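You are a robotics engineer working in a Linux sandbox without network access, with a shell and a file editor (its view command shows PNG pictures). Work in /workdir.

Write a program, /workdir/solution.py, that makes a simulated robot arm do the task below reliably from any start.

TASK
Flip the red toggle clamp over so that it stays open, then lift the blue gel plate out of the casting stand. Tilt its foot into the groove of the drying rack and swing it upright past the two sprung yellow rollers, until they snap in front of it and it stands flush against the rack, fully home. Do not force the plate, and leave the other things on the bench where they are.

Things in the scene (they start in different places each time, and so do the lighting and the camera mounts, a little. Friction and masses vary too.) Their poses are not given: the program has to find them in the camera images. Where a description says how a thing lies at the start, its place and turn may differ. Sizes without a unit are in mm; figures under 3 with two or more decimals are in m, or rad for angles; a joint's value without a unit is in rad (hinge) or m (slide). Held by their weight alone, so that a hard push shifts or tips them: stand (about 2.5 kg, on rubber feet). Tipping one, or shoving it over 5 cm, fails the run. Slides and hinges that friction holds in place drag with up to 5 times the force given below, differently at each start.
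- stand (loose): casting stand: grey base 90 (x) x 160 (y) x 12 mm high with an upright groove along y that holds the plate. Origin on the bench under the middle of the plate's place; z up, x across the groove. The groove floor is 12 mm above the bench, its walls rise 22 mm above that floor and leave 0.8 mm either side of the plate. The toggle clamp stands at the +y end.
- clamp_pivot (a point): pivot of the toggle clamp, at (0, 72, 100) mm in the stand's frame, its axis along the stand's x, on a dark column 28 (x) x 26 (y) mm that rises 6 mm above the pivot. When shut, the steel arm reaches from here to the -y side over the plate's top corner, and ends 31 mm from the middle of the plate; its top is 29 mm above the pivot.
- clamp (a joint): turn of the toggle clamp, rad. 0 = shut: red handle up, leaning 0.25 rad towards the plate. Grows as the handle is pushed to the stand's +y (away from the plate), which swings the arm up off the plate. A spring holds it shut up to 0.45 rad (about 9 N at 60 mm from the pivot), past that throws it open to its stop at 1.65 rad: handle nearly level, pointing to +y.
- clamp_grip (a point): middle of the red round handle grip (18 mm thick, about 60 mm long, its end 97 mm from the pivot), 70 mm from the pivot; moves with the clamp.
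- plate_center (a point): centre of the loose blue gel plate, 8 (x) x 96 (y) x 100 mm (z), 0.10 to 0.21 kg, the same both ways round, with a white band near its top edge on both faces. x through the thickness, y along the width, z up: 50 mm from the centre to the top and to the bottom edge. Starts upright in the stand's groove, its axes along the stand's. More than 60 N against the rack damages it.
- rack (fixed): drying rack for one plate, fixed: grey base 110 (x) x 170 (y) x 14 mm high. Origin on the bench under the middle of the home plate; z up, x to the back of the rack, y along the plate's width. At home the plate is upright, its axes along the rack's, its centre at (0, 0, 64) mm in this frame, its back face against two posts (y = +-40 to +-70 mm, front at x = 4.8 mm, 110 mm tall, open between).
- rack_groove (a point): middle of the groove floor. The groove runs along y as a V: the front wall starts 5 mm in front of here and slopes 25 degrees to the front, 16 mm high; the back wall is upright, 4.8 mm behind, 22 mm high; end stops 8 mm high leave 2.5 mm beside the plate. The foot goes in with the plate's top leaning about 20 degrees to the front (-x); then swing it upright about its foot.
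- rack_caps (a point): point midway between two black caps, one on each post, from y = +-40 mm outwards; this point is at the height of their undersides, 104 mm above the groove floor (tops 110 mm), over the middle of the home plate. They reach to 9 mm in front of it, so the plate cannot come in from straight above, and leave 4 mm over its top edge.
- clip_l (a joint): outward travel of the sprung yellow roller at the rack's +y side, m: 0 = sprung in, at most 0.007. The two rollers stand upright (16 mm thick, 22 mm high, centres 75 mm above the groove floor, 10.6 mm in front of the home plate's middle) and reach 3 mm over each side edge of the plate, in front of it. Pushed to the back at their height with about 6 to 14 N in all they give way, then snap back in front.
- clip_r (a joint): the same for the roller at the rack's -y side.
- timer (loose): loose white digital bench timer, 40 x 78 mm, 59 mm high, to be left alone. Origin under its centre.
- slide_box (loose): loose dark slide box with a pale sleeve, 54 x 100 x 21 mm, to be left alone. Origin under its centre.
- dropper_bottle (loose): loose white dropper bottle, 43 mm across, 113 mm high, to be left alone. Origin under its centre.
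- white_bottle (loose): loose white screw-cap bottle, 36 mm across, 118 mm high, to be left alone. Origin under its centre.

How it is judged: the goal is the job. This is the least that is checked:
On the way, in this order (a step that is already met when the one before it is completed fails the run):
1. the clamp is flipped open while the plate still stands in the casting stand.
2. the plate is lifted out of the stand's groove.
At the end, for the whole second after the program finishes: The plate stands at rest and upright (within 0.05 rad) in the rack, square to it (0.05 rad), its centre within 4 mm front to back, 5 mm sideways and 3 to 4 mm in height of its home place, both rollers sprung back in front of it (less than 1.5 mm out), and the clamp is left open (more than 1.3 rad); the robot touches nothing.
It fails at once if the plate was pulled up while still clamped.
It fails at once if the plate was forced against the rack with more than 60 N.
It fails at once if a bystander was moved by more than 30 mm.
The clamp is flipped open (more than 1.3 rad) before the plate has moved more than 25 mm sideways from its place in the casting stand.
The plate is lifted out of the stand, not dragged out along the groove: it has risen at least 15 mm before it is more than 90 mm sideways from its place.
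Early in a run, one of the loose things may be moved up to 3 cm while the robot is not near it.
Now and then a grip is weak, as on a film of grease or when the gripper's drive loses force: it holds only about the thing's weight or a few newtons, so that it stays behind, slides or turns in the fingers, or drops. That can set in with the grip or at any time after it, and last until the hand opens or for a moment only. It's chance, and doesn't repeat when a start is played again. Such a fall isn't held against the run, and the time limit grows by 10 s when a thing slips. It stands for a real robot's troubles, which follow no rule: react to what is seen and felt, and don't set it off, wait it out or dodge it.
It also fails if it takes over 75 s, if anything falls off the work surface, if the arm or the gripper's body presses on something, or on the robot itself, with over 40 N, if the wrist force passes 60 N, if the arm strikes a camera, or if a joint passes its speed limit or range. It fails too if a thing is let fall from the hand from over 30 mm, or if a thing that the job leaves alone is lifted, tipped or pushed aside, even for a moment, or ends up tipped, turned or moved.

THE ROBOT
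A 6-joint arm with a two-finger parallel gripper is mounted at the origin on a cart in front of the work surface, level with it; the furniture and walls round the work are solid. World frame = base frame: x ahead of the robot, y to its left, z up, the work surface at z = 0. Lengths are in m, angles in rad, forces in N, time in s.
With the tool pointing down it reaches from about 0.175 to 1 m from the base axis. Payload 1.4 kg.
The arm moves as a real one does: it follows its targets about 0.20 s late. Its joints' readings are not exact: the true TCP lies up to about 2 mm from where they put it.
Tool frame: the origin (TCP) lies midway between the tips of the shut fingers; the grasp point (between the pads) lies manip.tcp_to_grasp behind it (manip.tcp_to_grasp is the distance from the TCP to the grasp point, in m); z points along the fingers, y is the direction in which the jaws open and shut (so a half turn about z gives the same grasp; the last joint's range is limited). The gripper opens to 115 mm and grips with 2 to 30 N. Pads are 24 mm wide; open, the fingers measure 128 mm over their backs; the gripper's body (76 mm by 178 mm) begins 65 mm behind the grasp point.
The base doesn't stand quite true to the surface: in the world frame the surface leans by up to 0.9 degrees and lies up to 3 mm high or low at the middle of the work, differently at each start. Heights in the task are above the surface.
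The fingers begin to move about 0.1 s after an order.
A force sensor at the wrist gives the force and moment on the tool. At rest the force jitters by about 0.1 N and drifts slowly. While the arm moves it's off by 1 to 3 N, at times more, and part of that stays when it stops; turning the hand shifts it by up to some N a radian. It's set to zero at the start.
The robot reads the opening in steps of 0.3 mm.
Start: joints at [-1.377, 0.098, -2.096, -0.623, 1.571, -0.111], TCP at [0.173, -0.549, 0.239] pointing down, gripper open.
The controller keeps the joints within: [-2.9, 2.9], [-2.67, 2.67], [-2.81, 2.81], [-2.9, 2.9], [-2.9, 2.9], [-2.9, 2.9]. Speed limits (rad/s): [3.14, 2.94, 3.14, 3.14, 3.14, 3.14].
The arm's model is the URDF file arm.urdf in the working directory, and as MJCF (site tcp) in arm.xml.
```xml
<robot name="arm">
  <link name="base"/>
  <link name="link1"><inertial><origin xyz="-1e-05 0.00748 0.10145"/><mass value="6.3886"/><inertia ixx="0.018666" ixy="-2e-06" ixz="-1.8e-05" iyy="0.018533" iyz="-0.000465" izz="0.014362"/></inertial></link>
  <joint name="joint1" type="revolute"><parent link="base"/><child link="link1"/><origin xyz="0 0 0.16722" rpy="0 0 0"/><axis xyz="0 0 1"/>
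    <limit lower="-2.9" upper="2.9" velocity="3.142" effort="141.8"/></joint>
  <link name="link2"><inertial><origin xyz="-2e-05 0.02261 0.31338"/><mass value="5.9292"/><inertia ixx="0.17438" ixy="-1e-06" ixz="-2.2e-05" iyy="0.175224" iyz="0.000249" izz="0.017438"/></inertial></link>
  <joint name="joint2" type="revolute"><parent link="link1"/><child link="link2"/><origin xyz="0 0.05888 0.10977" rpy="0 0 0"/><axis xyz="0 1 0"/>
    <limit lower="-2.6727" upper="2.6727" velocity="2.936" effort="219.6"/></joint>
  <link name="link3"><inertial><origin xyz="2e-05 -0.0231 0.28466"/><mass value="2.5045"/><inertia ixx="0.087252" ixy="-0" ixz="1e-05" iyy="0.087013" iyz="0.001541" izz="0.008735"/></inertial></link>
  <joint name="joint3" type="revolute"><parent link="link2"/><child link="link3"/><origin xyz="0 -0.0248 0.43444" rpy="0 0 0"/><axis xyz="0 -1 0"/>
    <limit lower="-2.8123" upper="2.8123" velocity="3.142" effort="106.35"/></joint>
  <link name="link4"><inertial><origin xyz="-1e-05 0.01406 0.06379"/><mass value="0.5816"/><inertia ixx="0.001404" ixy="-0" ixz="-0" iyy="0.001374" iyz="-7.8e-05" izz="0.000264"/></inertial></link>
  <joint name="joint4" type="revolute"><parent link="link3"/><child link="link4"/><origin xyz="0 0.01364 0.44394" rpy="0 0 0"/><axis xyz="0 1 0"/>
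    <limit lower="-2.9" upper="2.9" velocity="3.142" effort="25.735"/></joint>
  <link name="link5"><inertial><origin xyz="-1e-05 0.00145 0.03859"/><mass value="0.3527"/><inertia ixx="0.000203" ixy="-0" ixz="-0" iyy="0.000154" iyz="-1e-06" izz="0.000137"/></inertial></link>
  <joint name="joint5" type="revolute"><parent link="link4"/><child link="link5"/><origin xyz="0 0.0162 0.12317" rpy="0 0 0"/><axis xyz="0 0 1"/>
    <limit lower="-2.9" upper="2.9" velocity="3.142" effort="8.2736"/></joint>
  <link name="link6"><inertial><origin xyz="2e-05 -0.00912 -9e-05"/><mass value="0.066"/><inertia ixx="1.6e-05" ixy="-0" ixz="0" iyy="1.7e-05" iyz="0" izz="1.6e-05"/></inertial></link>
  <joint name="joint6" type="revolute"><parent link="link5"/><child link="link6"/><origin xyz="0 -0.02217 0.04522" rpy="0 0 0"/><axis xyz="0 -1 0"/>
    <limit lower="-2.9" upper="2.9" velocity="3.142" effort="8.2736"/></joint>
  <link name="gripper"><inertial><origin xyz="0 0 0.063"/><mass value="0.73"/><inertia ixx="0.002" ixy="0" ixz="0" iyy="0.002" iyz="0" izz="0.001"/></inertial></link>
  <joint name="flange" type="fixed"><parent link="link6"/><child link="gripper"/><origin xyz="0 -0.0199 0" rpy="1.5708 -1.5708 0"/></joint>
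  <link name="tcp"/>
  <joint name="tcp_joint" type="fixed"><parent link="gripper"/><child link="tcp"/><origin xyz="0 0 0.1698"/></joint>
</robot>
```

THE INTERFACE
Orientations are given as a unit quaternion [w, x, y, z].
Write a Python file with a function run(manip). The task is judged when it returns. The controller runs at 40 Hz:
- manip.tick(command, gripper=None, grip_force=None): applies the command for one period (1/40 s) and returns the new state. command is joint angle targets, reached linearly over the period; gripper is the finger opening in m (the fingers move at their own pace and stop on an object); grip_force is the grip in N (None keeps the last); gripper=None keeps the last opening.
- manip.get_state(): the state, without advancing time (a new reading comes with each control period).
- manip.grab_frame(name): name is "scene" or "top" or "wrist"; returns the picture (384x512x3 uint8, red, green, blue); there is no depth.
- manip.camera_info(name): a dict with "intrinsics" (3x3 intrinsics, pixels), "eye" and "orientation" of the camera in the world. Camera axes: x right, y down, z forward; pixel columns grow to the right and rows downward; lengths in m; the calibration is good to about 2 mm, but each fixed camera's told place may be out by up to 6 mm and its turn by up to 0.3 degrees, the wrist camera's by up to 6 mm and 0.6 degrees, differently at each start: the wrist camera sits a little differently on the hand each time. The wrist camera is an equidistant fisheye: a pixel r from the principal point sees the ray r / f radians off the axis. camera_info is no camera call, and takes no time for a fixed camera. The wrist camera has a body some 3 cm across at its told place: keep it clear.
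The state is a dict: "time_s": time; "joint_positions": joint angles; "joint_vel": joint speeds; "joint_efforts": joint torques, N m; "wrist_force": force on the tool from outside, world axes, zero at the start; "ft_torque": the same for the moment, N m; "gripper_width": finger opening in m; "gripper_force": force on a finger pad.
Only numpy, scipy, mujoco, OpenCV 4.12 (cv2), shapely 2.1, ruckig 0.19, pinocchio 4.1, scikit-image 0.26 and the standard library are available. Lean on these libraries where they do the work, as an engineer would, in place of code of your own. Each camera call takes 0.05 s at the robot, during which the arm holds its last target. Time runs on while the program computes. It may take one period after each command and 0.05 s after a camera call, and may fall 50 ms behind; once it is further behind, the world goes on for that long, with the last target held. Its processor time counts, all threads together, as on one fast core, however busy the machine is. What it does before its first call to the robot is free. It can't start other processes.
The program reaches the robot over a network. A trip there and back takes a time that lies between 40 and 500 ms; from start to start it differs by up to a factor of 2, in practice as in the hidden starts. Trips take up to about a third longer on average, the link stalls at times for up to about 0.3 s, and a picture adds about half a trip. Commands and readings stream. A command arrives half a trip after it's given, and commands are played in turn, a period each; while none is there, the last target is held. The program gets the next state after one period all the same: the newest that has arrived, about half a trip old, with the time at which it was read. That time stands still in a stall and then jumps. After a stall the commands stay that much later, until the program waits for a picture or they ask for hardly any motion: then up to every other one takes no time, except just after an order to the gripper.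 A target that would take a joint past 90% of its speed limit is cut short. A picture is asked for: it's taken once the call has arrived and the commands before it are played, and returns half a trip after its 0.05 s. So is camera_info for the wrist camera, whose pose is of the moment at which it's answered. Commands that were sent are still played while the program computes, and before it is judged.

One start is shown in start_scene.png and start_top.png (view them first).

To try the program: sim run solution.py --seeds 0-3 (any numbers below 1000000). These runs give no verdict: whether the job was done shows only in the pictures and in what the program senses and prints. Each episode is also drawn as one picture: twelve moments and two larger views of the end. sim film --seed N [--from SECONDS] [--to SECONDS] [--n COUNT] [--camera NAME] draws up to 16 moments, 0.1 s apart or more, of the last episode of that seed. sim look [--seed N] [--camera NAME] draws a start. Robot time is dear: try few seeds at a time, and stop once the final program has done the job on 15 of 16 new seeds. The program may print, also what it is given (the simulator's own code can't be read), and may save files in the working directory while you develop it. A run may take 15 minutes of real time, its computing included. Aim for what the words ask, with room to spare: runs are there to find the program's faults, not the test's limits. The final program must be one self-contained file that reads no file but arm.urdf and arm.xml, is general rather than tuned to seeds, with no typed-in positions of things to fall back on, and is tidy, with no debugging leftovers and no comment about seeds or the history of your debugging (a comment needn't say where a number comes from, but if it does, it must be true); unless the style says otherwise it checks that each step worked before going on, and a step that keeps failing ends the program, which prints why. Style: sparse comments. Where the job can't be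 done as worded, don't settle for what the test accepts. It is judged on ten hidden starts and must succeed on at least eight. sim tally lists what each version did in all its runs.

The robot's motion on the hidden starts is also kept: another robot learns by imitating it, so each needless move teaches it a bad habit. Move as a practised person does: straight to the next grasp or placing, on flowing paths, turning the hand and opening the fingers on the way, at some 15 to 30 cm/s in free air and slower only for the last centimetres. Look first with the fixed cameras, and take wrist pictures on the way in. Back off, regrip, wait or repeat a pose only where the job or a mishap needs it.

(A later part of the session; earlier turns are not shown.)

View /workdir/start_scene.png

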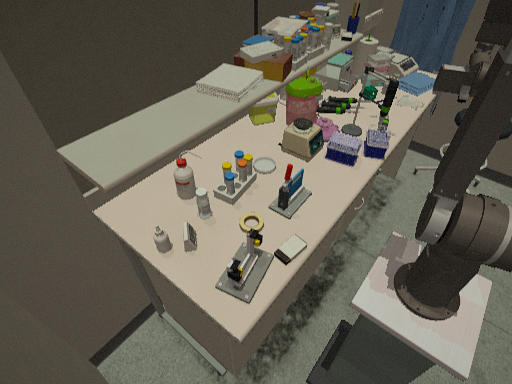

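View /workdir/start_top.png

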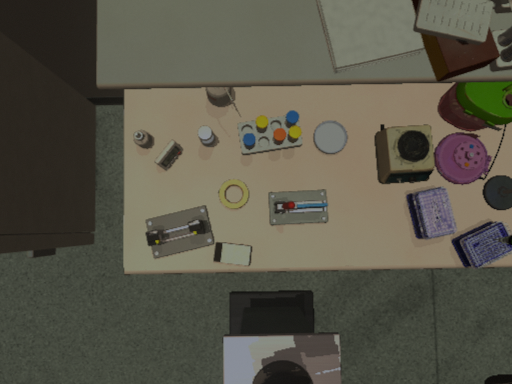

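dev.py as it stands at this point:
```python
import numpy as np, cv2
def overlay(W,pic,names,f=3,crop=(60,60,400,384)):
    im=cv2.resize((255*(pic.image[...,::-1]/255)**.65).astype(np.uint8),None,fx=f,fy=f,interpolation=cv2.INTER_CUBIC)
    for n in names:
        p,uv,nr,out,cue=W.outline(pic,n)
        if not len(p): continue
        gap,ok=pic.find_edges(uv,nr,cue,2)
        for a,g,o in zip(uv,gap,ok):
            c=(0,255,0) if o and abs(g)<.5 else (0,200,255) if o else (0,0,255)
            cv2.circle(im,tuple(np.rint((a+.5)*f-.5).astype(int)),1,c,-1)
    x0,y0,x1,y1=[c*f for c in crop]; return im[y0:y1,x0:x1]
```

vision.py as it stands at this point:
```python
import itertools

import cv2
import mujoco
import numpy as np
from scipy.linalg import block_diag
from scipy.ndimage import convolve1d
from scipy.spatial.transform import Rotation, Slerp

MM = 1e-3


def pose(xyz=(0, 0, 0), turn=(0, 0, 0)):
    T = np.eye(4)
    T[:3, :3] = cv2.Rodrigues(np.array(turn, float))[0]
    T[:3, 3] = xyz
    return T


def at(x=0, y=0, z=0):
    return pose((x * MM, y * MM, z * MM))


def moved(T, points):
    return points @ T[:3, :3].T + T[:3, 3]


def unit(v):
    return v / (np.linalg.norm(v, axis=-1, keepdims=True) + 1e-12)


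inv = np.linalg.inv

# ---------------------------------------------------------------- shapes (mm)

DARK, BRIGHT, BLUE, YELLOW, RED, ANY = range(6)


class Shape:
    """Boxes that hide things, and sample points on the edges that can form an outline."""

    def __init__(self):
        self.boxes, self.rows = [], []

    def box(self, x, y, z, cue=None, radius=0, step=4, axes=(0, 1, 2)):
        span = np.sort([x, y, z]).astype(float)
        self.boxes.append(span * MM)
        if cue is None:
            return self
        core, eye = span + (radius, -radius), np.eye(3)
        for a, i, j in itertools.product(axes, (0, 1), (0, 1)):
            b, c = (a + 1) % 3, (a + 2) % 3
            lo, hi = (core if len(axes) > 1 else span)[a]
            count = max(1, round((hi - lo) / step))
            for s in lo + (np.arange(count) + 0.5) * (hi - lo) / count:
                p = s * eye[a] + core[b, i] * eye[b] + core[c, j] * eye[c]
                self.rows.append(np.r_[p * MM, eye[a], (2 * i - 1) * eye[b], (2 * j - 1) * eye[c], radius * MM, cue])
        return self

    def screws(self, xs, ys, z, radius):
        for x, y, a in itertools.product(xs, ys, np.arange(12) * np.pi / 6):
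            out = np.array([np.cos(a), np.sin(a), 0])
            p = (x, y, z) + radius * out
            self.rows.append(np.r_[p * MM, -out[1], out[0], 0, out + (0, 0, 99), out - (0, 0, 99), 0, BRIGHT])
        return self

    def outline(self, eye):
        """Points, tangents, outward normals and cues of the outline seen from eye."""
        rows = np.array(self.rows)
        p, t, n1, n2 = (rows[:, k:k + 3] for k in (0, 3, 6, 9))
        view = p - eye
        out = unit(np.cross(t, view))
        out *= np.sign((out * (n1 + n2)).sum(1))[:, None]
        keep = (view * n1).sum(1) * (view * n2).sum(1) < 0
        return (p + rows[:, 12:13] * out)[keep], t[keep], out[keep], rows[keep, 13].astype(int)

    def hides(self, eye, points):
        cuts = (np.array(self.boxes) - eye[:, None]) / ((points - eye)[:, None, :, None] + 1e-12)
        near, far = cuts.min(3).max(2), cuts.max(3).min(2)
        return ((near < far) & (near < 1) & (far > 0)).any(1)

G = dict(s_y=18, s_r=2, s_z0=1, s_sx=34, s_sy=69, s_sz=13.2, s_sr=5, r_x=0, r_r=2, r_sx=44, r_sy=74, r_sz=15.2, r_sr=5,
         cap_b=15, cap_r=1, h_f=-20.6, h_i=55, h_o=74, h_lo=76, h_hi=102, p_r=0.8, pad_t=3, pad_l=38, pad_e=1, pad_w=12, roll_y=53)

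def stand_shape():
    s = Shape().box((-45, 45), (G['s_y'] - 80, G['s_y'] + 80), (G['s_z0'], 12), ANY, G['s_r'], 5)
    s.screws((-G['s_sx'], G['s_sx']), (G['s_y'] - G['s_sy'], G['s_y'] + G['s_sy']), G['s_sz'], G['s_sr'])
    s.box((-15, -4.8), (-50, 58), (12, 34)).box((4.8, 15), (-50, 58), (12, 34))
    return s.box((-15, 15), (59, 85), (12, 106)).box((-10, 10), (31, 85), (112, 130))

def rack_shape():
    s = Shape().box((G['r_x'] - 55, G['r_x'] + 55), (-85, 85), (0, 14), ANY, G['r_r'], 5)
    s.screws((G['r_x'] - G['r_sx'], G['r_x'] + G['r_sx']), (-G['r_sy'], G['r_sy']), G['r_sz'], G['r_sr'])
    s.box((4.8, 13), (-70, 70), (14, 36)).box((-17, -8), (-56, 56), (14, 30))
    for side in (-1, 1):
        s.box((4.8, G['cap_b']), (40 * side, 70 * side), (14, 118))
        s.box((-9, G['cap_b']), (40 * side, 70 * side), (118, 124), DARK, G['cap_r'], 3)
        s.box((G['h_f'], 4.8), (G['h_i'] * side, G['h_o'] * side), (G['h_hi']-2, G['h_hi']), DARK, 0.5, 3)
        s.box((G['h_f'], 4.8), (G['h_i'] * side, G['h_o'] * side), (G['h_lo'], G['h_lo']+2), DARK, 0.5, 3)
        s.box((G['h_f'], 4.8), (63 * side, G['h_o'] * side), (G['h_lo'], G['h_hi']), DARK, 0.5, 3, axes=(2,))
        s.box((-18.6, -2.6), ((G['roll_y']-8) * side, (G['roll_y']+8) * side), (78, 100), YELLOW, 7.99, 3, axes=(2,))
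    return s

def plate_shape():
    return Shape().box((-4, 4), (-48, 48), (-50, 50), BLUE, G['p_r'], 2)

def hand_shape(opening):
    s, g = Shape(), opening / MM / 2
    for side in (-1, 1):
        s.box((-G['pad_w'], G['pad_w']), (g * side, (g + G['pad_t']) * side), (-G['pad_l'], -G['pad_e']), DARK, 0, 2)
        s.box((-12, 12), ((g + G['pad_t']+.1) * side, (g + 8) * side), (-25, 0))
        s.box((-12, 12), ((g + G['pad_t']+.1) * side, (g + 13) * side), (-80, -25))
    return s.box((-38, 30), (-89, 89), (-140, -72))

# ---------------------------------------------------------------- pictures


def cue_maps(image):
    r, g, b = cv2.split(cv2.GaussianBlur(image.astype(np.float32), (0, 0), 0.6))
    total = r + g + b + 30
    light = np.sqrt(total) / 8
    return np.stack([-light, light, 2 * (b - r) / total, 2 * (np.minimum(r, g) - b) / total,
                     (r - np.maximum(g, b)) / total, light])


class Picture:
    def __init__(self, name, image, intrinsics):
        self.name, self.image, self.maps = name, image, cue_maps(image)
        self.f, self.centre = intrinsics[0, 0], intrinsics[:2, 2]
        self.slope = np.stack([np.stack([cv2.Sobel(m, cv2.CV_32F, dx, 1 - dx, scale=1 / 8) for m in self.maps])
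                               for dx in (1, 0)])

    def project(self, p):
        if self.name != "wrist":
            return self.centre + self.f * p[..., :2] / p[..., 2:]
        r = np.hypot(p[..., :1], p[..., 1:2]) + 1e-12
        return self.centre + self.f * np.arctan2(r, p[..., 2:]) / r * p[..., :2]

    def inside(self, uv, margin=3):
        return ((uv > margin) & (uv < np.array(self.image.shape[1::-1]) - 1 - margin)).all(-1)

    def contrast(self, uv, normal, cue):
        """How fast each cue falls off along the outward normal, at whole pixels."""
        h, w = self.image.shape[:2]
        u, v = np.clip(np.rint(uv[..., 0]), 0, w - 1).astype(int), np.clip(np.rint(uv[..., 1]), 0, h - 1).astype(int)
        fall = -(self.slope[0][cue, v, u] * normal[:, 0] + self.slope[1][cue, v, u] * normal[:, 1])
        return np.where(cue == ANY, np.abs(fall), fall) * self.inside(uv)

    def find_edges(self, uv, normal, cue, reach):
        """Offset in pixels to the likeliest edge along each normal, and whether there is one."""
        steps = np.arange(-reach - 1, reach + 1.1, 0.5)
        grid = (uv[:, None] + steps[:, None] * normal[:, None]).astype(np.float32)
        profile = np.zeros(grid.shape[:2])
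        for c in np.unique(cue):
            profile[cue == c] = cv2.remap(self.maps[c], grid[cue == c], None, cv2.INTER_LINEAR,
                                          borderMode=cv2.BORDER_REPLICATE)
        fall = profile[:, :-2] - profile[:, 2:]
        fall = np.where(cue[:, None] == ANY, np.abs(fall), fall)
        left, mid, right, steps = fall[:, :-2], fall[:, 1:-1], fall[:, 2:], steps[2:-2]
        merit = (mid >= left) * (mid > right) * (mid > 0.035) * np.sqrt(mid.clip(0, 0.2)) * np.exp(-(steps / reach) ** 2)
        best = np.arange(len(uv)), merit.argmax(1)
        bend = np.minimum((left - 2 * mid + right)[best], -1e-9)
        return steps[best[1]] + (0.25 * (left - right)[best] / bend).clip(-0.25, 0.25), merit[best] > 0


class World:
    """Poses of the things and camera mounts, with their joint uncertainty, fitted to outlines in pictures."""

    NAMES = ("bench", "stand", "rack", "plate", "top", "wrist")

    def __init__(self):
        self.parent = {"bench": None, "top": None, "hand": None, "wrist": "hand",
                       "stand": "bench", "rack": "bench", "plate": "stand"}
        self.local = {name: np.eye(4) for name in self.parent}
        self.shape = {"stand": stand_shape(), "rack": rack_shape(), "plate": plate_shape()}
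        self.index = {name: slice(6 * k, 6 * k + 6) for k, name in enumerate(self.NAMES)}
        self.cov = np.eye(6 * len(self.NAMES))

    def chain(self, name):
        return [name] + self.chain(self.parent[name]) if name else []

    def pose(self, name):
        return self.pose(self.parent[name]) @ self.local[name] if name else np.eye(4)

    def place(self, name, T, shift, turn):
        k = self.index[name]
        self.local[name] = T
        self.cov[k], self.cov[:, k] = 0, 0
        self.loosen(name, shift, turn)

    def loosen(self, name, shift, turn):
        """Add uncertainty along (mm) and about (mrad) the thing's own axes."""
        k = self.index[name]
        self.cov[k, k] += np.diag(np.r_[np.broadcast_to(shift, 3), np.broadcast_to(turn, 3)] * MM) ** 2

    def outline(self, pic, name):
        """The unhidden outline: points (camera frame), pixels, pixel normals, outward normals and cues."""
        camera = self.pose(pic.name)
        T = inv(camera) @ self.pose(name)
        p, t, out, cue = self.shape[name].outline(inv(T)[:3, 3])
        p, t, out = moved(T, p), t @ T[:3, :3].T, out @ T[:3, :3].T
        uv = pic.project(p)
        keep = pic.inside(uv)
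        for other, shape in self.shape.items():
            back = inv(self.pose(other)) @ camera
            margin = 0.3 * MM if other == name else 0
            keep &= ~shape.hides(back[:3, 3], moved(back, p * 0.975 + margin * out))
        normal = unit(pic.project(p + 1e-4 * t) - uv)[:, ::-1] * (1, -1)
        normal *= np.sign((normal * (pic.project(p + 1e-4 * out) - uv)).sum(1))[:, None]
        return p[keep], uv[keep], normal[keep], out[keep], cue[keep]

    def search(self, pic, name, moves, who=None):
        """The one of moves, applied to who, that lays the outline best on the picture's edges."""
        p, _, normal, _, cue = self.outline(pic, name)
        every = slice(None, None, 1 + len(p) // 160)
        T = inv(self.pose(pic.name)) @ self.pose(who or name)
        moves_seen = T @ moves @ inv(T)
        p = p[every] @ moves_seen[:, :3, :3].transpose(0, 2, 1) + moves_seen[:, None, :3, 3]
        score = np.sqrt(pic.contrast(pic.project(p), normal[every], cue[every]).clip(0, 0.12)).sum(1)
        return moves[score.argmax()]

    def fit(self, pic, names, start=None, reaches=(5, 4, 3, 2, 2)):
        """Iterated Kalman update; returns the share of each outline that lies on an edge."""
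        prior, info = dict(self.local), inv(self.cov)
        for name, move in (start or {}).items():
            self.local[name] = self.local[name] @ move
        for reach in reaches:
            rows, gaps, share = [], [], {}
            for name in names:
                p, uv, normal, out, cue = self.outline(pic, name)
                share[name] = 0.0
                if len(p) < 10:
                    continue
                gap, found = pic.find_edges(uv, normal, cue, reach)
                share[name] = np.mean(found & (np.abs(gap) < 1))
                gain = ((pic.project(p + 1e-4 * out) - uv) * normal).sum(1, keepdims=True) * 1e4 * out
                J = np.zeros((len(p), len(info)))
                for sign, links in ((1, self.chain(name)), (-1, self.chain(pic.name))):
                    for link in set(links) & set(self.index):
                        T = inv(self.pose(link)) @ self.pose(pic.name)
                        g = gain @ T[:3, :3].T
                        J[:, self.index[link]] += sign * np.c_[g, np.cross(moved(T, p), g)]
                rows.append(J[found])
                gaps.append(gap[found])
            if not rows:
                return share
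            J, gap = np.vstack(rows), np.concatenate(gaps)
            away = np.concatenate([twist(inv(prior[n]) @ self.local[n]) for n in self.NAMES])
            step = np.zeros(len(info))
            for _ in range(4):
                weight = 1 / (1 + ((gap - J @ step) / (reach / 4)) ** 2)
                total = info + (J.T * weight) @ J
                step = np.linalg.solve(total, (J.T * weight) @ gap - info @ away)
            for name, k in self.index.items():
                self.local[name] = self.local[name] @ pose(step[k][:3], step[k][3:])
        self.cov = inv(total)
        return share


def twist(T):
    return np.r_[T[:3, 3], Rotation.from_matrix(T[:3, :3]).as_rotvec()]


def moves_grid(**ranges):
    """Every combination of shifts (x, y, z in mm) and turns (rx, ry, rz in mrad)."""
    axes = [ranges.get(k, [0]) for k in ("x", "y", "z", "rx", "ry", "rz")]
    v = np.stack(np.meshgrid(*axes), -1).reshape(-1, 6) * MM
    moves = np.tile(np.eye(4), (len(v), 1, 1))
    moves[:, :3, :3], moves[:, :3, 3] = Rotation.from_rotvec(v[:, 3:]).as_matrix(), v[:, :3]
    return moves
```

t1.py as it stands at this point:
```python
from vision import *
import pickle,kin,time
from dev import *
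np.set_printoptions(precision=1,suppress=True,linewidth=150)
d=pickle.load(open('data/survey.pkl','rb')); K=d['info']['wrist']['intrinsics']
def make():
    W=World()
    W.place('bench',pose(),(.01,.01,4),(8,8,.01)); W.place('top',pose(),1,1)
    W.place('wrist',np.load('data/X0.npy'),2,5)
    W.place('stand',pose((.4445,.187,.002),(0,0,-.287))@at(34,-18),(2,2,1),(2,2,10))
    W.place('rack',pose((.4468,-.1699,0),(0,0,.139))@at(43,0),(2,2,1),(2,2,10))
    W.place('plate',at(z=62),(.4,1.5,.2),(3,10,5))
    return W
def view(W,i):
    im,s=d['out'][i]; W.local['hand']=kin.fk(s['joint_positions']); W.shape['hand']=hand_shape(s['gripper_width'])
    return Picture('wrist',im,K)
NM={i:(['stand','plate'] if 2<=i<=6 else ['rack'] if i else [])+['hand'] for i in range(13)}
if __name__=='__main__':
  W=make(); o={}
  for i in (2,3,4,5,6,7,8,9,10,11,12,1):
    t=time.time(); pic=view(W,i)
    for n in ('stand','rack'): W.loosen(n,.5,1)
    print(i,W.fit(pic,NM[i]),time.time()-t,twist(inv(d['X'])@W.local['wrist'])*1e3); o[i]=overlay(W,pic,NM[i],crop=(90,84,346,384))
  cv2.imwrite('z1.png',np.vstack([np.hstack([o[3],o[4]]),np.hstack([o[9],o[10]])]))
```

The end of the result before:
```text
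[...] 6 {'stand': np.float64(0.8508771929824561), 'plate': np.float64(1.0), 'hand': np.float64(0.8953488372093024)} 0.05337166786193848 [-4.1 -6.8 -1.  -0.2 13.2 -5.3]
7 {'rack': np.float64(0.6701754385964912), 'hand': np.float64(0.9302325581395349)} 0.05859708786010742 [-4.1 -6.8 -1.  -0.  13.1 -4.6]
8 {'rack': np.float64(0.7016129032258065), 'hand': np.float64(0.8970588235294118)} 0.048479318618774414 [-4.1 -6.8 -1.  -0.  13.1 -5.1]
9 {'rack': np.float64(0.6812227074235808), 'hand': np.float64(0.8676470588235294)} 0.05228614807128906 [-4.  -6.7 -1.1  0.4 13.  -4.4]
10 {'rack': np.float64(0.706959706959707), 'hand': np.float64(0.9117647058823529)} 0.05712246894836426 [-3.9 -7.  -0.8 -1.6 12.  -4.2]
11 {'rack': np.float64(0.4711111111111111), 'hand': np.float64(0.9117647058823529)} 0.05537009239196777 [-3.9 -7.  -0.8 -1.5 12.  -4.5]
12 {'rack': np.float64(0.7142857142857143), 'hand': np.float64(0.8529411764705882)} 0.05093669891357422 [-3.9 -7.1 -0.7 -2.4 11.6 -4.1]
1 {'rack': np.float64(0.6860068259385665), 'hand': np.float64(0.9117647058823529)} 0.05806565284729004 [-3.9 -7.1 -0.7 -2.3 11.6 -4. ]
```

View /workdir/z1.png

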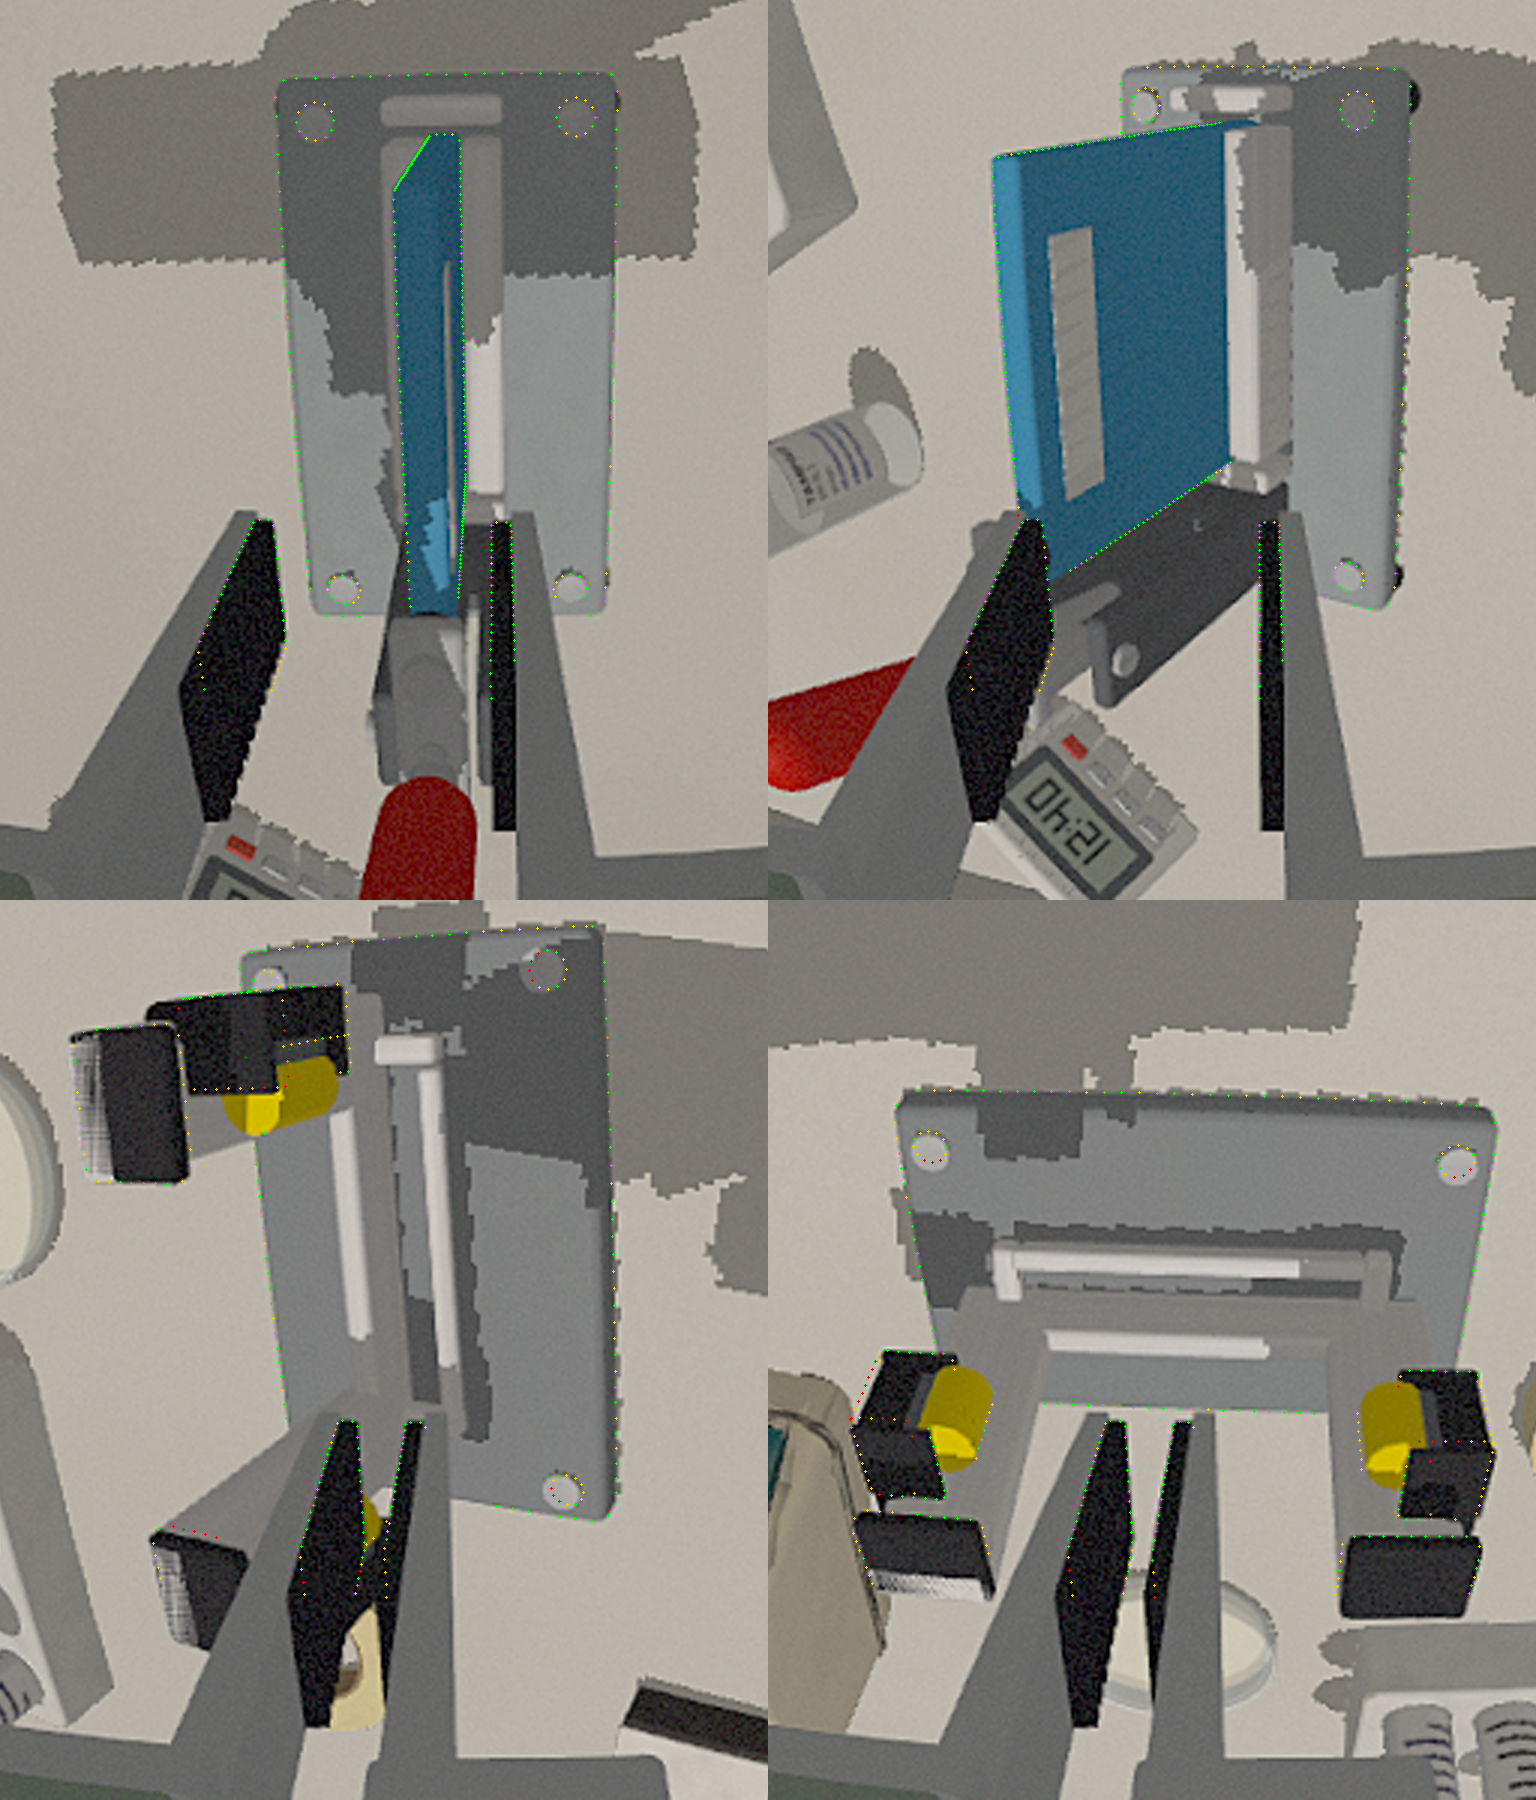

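```bash
cd /workdir; python - <<'E'
s=open('vision.py').read()
s=s.replace("self.boxes.append(span * MM)","self.boxes.append((span + np.array([1, -1]) * 0.3 * radius) * MM)")
s=s.replace("s.box((-38, 30), (-89, 89), (-140, -72))","s.box((-38, 10), (-89, 89), (-140, -76))")
s=s.replace("(63 * side, G['h_o'] * side), (G['h_lo'], G['h_hi'])","(63 * side, G['h_w'] * side), (G['h_lo'], G['h_hi'])").replace("h_o=74,","h_o=74, h_w=72,")
s=s.replace("p * 0.975 + margin * out","p * 0.96 + margin * out")
open('vision.py','w').write(s)
E
cat > cal.py <<'E'
import vision
from t1 import *
W=make(); idx=[0,2,3,4,5,6,7,8,9,10,11,12,1]; P={}; pics={}
for i in idx:
    pics[i]=view(W,i)
    for n in ('stand','rack'): W.loosen(n,.5,1)
    W.fit(pics[i],NM[i])
base={n:W.pose(n) for n in('stand','rack')}; X=W.local['wrist']
keys=[k for k in G if k not in('roll_y',)]; G0=dict(G)
nk=len(keys); x=np.zeros(nk+18+6*13)
def state(x):
    for k,v in zip(keys,x): G[k]=G0[k]+v
    t=lambda a:pose(a[:3]*MM,a[3:]*MM)
    sh=dict(stand=stand_shape(),rack=rack_shape(),plate=plate_shape()); out={}
    B={n:base[n]@t(x[nk+6*j:nk+6*j+6]) for j,n in enumerate(('stand','rack'))}; B['plate']=B['stand']@at(z=62)
    for i in idx:
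        s=d['out'][i][1]; H=kin.fk(s['joint_positions'])@t(x[nk+18+6*i:nk+24+6*i])
        out[i]=(dict(sh,hand=hand_shape(s['gripper_width'])),dict(B,hand=H),X@t(x[nk+12:nk+18]))
    return out
def allpts(shape,T):
    rows=np.array(shape.rows); p,t,n1,n2=(rows[:,k:k+3] for k in(0,3,6,9)); v=p-inv(T)[:3,3]; o=unit(np.cross(t,v)); o*=np.sign((o*(n1+n2)).sum(1))[:,None]
    return moved(T,p+rows[:,12:13]*o)
for it in range(7):
    st=state(x); obs=[]
    for i in idx:
        sh,B,Xw=st[i]; W.shape=sh; W.local.update(B); W.local['bench']=np.eye(4); W.local['plate']=at(z=62); W.local['wrist']=Xw
        for n in NM[i]:
            p,uv,nr,o,cue=W.outline(pics[i],n); gap,ok=pics[i].find_edges(uv,nr,cue,4 if it<3 else 2)
            A=allpts(sh[n],inv(B['hand']@Xw)@B[n]); ids=np.linalg.norm(p[:,None]-A,axis=2).argmin(1)
            obs.append((i,n,ids[ok],(uv+gap[:,None]*nr)[ok],nr[ok]))
    def res(x):
        st=state(x); r=[]
        for i,n,ids,uv,nr in obs:
            sh,B,Xw=st[i]; A=allpts(sh[n],inv(B['hand']@Xw)@B[n]); r.append(((pics[i].project(A[ids])-uv)*nr).sum(1))
        return np.concatenate(r)
    r=res(x); J=np.array([(res(x+1e-4*e)-r)/1e-4 for e in np.eye(len(x))]).T
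    pr=1/np.r_[np.full(nk,3.),np.full(18,20.),np.tile([.3,.3,.3,.7,.7,.7],13)]**2
    w=1/(1+(r/.5)**2)/.25
    Hs=(J.T*w)@J+np.diag(pr); x-=np.linalg.solve(Hs,(J.T*w)@r+pr*x); print(np.median(abs(r)),len(r))
state(x); sd=np.sqrt(np.diag(inv(Hs)))
for k,s in zip(keys,sd): print(k,round(G[k],2),round(s,2))
print(twist(inv(d['X'])@X@pose(x[nk+12:nk+15]*MM,x[nk+15:nk+18]*MM))*1e3); print(x[nk+18:].reshape(-1,6))
print([twist(st[0][1][n])*1e3 for n in('stand','rack')])
E
time python cal.py
```

```text
0.6011983168257105 4704
0.31201418845916085 4724
0.2523048504065414 4659
0.20892851769462417 4512
0.19893189842027958 4537
0.20077586211848947 4536
0.20040467253272937 4536
s_y 16.98 0.09
s_r 3.16 0.3
s_z0 -0.57 0.34
s_sx 34.04 0.06
s_sy 68.06 0.07
s_sz 13.79 0.18
s_sr 4.61 0.04
r_x -0.49 0.14
r_r 3.4 0.12
r_sx 41.87 0.06
r_sy 73.98 0.06
r_sz 16.44 0.11
r_sr 5.72 0.03
cap_b 16.4 0.1
cap_r 2.78 0.1
h_f -18.86 0.06
h_i 54.18 0.05
h_o 73.85 0.05
h_w 72.74 0.08
h_lo 74.6 0.09
h_hi 103.38 0.07
p_r 2.14 0.14
pad_t 2.77 0.02
pad_l 38.27 0.43
pad_e 0.27 0.42
pad_w 11.0 0.03
[-3.1 -5.4  1.5  1.5  7.4  2.9]
[[-0.   0.   0.  -0.   0.  -0. ]
 [-0.8  0.4 -0.  -0.3 -1.  -0.6]
 [ 0.1 -0.1 -0.1 -0.   0.2  0.1]
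 [-0.2 -0.4 -0.1 -0.   0.3  0.4]
 [-0.1  0.1  0.5 -0.2  0.   0.5]
 [-0.1  0.1 -0.4  0.2 -0.4 -0.1]
 [-0.   0.5  0.1 -0.5 -0.  -1.1]
 [-0.1  0.1 -0.3 -0.1 -0.2 -0.5]
 [ 0.1 -0.3 -0.3 -0.4 -0.  -0.2]
 [ 0.1  0.   0.2  0.1  0.6 -0.3]
 [-0.1 -0.3  0.  -0.2  0.3  0.4]
 [ 0.3 -0.7  0.5 -0.  -0.   0.1]
 [-0.2  0.2 -0.1  0.4  0.   0.3]]
[array([ 472.8,  161.4,    2.9,    9.9,   -3.4, -293.9]), array([ 489.3, -164. ,   -0.1,    9.2,   -7.6,  135.2])]

real	1m6.350s
user	1m9.077s
sys	0m0.180s
```

```bash
cd /workdir; python - <<'E'
s=open('vision.py').read()
a=s.index("G = dict("); b=s.index("# ---------------------------------------------------------------- pictures")
s=s[:a]+'''
def stand_shape():
    s = Shape().box((-45, 45), (-63, 97), (0, 12), ANY, 3, 5).screws((-34, 34), (-51, 85), 13.8, 4.6)
    s.box((-15, -4.8), (-50, 58), (12, 34)).box((4.8, 15), (-50, 58), (12, 34))
    return s.box((-15, 15), (59, 85), (12, 106)).box((-10, 10), (31, 85), (112, 130))


def rack_shape():
    s = Shape().box((-55, 55), (-85, 85), (0, 14), ANY, 3.3, 5).screws((-42, 42), (-74, 74), 16.4, 5.7)
    s.box((4.8, 13), (-70, 70), (14, 36)).box((-17, -8), (-56, 56), (14, 30))
    for k in (-1, 1):
        s.box((4.8, 16.8), (40 * k, 70 * k), (14, 118))
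        s.box((-9, 16.8), (40 * k, 70 * k), (118, 124), DARK, 2.7, 3)
        s.box((-18.5, 4.8), (54.2 * k, 73.9 * k), (101.4, 103.4), DARK, 0.5, 3)
        s.box((-18.5, 4.8), (54.2 * k, 73.9 * k), (74.6, 76.6), DARK, 0.5, 3)
        s.box((-18.5, 4.8), (63 * k, 72.8 * k), (74.6, 103.4), DARK, 0.5, 3, axes=(2,))
        s.box((-18.6, -2.6), (45 * k, 61 * k), (78, 100), YELLOW, 7.99, 3, axes=(2,))
    return s


def plate_shape():
    return Shape().box((-4, 4), (-48, 48), (-50, 50), BLUE, 2, 2)


def hand_shape(opening):
    s, g = Shape(), opening / MM / 2
    for k in (-1, 1):
        s.box((-11, 11), (g * k, (g + 2.8) * k), (-38.2, -0.2), DARK, 0, 2)
        s.box((-12, 12), ((g + 2.9) * k, (g + 8) * k), (-25, 0))
        s.box((-12, 12), ((g + 2.9) * k, (g + 13) * k), (-80, -25))
    return s.box((-38, 10), (-89, 89), (-140, -76))


# What each fixture shows from above: (look, weight, x, y, z).
MARKS = {
    "stand": [("blue", 1, 0, y, 110) for y in (-40, -25, -10, 5)] + [("red", 2, 0, 52, 178), ("dark", 0.5, 0, 80, 100)]
    + [("blue", -1, x, -15, 110) for x in (-22, 22)] + [("spot", 0.7, x, y, 14) for x in (-34, 34) for y in (-51, 85)],
    "rack": [("dark", 0.7, x, k * y, z) for k in (-1, 1) for x, y, z in ((0, 48, 124), (0, 62, 124), (-12, 66, 103))]
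    + [("yellow", 1, -12, y, 98) for y in (-49, 49)] + [("dark", -0.7, x, 0, 14) for x in (-35, 0, 35)]
    + [("spot", 0.7, x, y, 16) for x in (-42, 42) for y in (-74, 74)],
}

'''+s[b:]
s+='''

def spot_fixture(pic, camera, name, cell=0.004):
    """Rough pose of a fixture: slide its marks over the top picture, flattened at each mark's height."""
    light = pic.maps[BRIGHT]
    near = np.ones((3, 3), np.uint8)
    looks = {"blue": (pic.maps[BLUE] - 0.15) / 0.3, "red": (pic.maps[RED] - 0.12) / 0.2,
             "yellow": cv2.dilate(pic.maps[YELLOW] - 0.2, near) / 0.25,
             "dark": (0.75 - light / np.median(light[96:288, 128:384])) / 0.15,
             "spot": cv2.dilate(cv2.morphologyEx(light, cv2.MORPH_TOPHAT, np.ones((7, 7), np.uint8)), near) / 0.3}
    xs, ys = np.arange(0.1, 0.9, cell), np.arange(-0.7, 0.7, cell)
    grid = np.stack(np.meshgrid(xs, ys, [0.0], indexing="ij"), -1)[:, :, 0].astype(np.float32)
    flat = {}
    for look, _, _, _, z in MARKS[name]:
        if (look, z) not in flat:
            uv = pic.project(moved(inv(camera) @ at(z=z), grid)).astype(np.float32)
            flat[look, z] = cv2.remap(cv2.GaussianBlur(looks[look].clip(0, 1), (0, 0), 0.8), uv, None, cv2.INTER_LINEAR)
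    best = []
    for yaw in np.arange(-0.9, 0.91, 0.075):
        score = 0
        for look, weight, x, y, z in MARKS[name]:
            shift = moved(pose(turn=(0, 0, yaw)), np.array([x, y, 0]) * MM / cell)
            score = score + weight * np.roll(flat[look, z], -np.rint(shift[:2]).astype(int), (0, 1))
        i, j = np.unravel_index(score.argmax(), score.shape)
        best.append((score[i, j], xs[i], ys[j], yaw))
    score, x, y, yaw = max(best)
    return pose((x, y, 0), (0, 0, yaw)), score
'''
open('vision.py','w').write(s)
E
for s in $(seq 19 34); do sim look --seed $s --camera top; done >/dev/null; ls pics | tail -3
cat > t2.py <<'E'
from vision import *
import pickle,kin,time
from dev import *
np.set_printoptions(precision=2,suppress=True,linewidth=150)
d=pickle.load(open('data/survey.pkl','rb')); K=d['info']['top']['intrinsics']; C=kin.campose(d['info']['top'])
o=[]
for f in ['start_top.png']+[f'pics/look_{i}.png' for i in [2,5,8]+list(range(10,42))]:
    t=time.time(); pic=Picture('top',cv2.imread(f)[...,::-1],K); W=World()
    W.place('bench',pose(),(.01,.01,40),(8,8,.01)); W.place('top',C,4,3); W.place('wrist',pose(),1,1);W.place('plate',at(z=62),(.4,1.5,.2),(3,10,5))
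    sc=[]
    for n in ('stand','rack'):
        T,s=spot_fixture(pic,C,n); W.place(n,T,(20,20,1),(2,2,100)); sc.append(s)
    t1=time.time()-t
    st={n:W.search(pic,n,moves_grid(x=range(-8,9,2),y=range(-8,9,2),rz=range(-90,91,30))) for n in('stand','rack')}
    sh=W.fit(pic,('stand','plate','rack'),st,(3,2,2))
    print(f,np.array(sc),np.array(list(sh.values())),twist(W.pose('stand'))[[0,1,5]],twist(W.pose('rack'))[[0,1,5]],round(t1,2),round(time.time()-t,2))
    o.append(cv2.resize(overlay(W,pic,('stand','plate','rack'),f=2,crop=(110,155,400,270)),None,fx=.75,fy=.75,interpolation=cv2.INTER_AREA))
cv2.imwrite('m.png',np.vstack([np.hstack(o[i*4:i*4+4]) for i in range(9)]))
E
OMP_NUM_THREADS=1 python t2.py
```

View /workdir/m.png

```text
look_7.png
look_8.png
look_9.png
start_top.png [7.62 8.83] [1.   0.83 0.74] [ 0.51 -0.07  0.06] [0.44 0.26 0.24] 0.1 0.14
pics/look_2.png [7.79 8.92] [1.   0.85 0.78] [ 0.48  0.16 -0.29] [ 0.49 -0.16  0.14] 0.09 0.13
pics/look_5.png [8.34 8.65] [0.98 0.82 0.76] [ 0.53 -0.14  0.29] [ 0.53  0.22 -0.03] 0.09 0.13
pics/look_8.png [7.8  8.35] [0.94 0.85 0.75] [ 0.52  0.29 -0.22] [ 0.56 -0.05 -0.23] 0.09 0.14
pics/look_10.png [8.34 8.02] [1.   0.85 0.77] [ 0.54 -0.1   0.07] [ 0.52  0.23 -0.19] 0.09 0.14
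pics/look_11.png [7.89 8.92] [0.99 0.85 0.77] [ 0.52  0.28 -0.23] [ 0.51 -0.08 -0.16] 0.09 0.14
pics/look_12.png [8.36 8.65] [0.96 0.81 0.77] [ 0.45 -0.23 -0.11] [ 0.49  0.14 -0.26] 0.1 0.14
pics/look_13.png [7.77 8.83] [1.   0.85 0.77] [ 0.47  0.27 -0.09] [ 0.5  -0.06 -0.12] 0.09 0.13
pics/look_14.png [8.34 8.71] [0.99 0.85 0.67] [ 0.55 -0.08 -0.14] [0.56 0.27 0.21] 0.09 0.13
pics/look_15.png [8.3  8.87] [1.   0.85 0.76] [0.47 0.3  0.2 ] [ 0.53 -0.07 -0.04] 0.09 0.13
pics/look_16.png [8.58 8.63] [0.96 0.86 0.73] [ 0.53 -0.04  0.16] [0.54 0.28 0.24] 0.09 0.13
pics/look_17.png [7.36 8.57] [1.   0.85 0.81] [ 0.49  0.3  -0.18] [ 0.47 -0.05  0.23] 0.09 0.13
pics/look_18.png [8.23 7.76] [0.91 0.85 0.76] [ 0.46  0.3  -0.28] [ 0.46 -0.03 -0.23] 0.08 0.12
pics/look_19.png [8.43 8.75] [0.97 0.84 0.82] [ 0.46 -0.22 -0.21] [ 0.45  0.16 -0.26] 0.09 0.13
pics/look_20.png [8.38 8.76] [0.98 0.83 0.73] [ 0.51 -0.13 -0.12] [ 0.55  0.21 -0.28] 0.09 0.13
pics/look_21.png [7.51 8.32] [0.96 0.83 0.71] [ 0.46 -0.09  0.25] [0.46 0.25 0.16] 0.09 0.13
pics/look_22.png [8.05 7.82] [1.   0.86 0.78] [ 0.51  0.3  -0.26] [ 0.5  -0.07 -0.08] 0.09 0.13
pics/look_23.png [8.85 8.92] [0.99 0.91 0.77] [ 0.57 -0.13 -0.08] [0.56 0.23 0.21] 0.09 0.13
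pics/look_24.png [6.75 8.76] [0.99 0.82 0.77] [ 0.49  0.22 -0.06] [ 0.46 -0.12  0.09] 0.09 0.13
pics/look_25.png [8.21 8.83] [1.   0.84 0.81] [ 0.48 -0.09 -0.24] [0.43 0.26 0.06] 0.09 0.13
pics/look_26.png [8.36 8.75] [1.   0.87 0.71] [ 0.52 -0.12 -0.24] [0.52 0.23 0.04] 0.09 0.13
pics/look_27.png [7.64 8.  ] [0.96 0.86 0.68] [ 0.54 -0.11  0.04] [0.51 0.26 0.32] 0.09 0.13
pics/look_28.png [6.9  8.52] [0.99 0.85 0.69] [ 0.47  0.13 -0.27] [ 0.46 -0.2  -0.25] 0.09 0.14
pics/look_29.png [8.27 8.77] [1.   0.96 0.74] [ 0.48 -0.01  0.08] [0.47 0.3  0.19] 0.09 0.14
pics/look_30.png [7.55 8.66] [1.   0.85 0.73] [ 0.5   0.21 -0.26] [ 0.49 -0.13 -0.19] 0.09 0.13
pics/look_31.png [7.77 8.7 ] [0.99 0.83 0.78] [ 0.49 -0.06  0.01] [ 0.47  0.27 -0.25] 0.09 0.13
pics/look_32.png [7.11 8.39] [0.96 0.83 0.77] [ 0.5   0.27 -0.1 ] [ 0.49 -0.07  0.16] 0.09 0.14
pics/look_33.png [8.13 8.73] [0.99 0.85 0.67] [0.46 0.13 0.13] [ 0.48 -0.21 -0.19] 0.09 0.13
pics/look_34.png [8.7  8.75] [0.99 0.83 0.78] [ 0.51 -0.09 -0.12] [ 0.5   0.23 -0.2 ] 0.1 0.14
pics/look_35.png [8.1  8.87] [0.97 0.84 0.78] [ 0.49  0.17 -0.25] [ 0.45 -0.2   0.3 ] 0.09 0.14
pics/look_36.png [7.93 8.97] [1.   0.84 0.81] [ 0.41  0.2  -0.14] [ 0.43 -0.16 -0.07] 0.09 0.14
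pics/look_37.png [8.33 8.15] [0.99 0.85 0.76] [0.46 0.31 0.04] [ 0.5  -0.02 -0.24] 0.09 0.13
pics/look_38.png [8.75 8.53] [0.92 0.87 0.73] [ 0.57 -0.12 -0.01] [ 0.59  0.22 -0.19] 0.09 0.13
pics/look_39.png [8.13 8.8 ] [0.99 0.86 0.75] [ 0.54 -0.09 -0.09] [0.49 0.24 0.11] 0.09 0.13
pics/look_40.png [7.73 7.99] [0.87 0.99 0.77] [ 0.55 -0.1  -0.13] [0.53 0.26 0.03] 0.09 0.14
pics/look_41.png [7.26 8.56] [0.99 0.85 0.76] [0.47 0.33 0.11] [ 0.53 -0.02  0.27] 0.09 0.13
```

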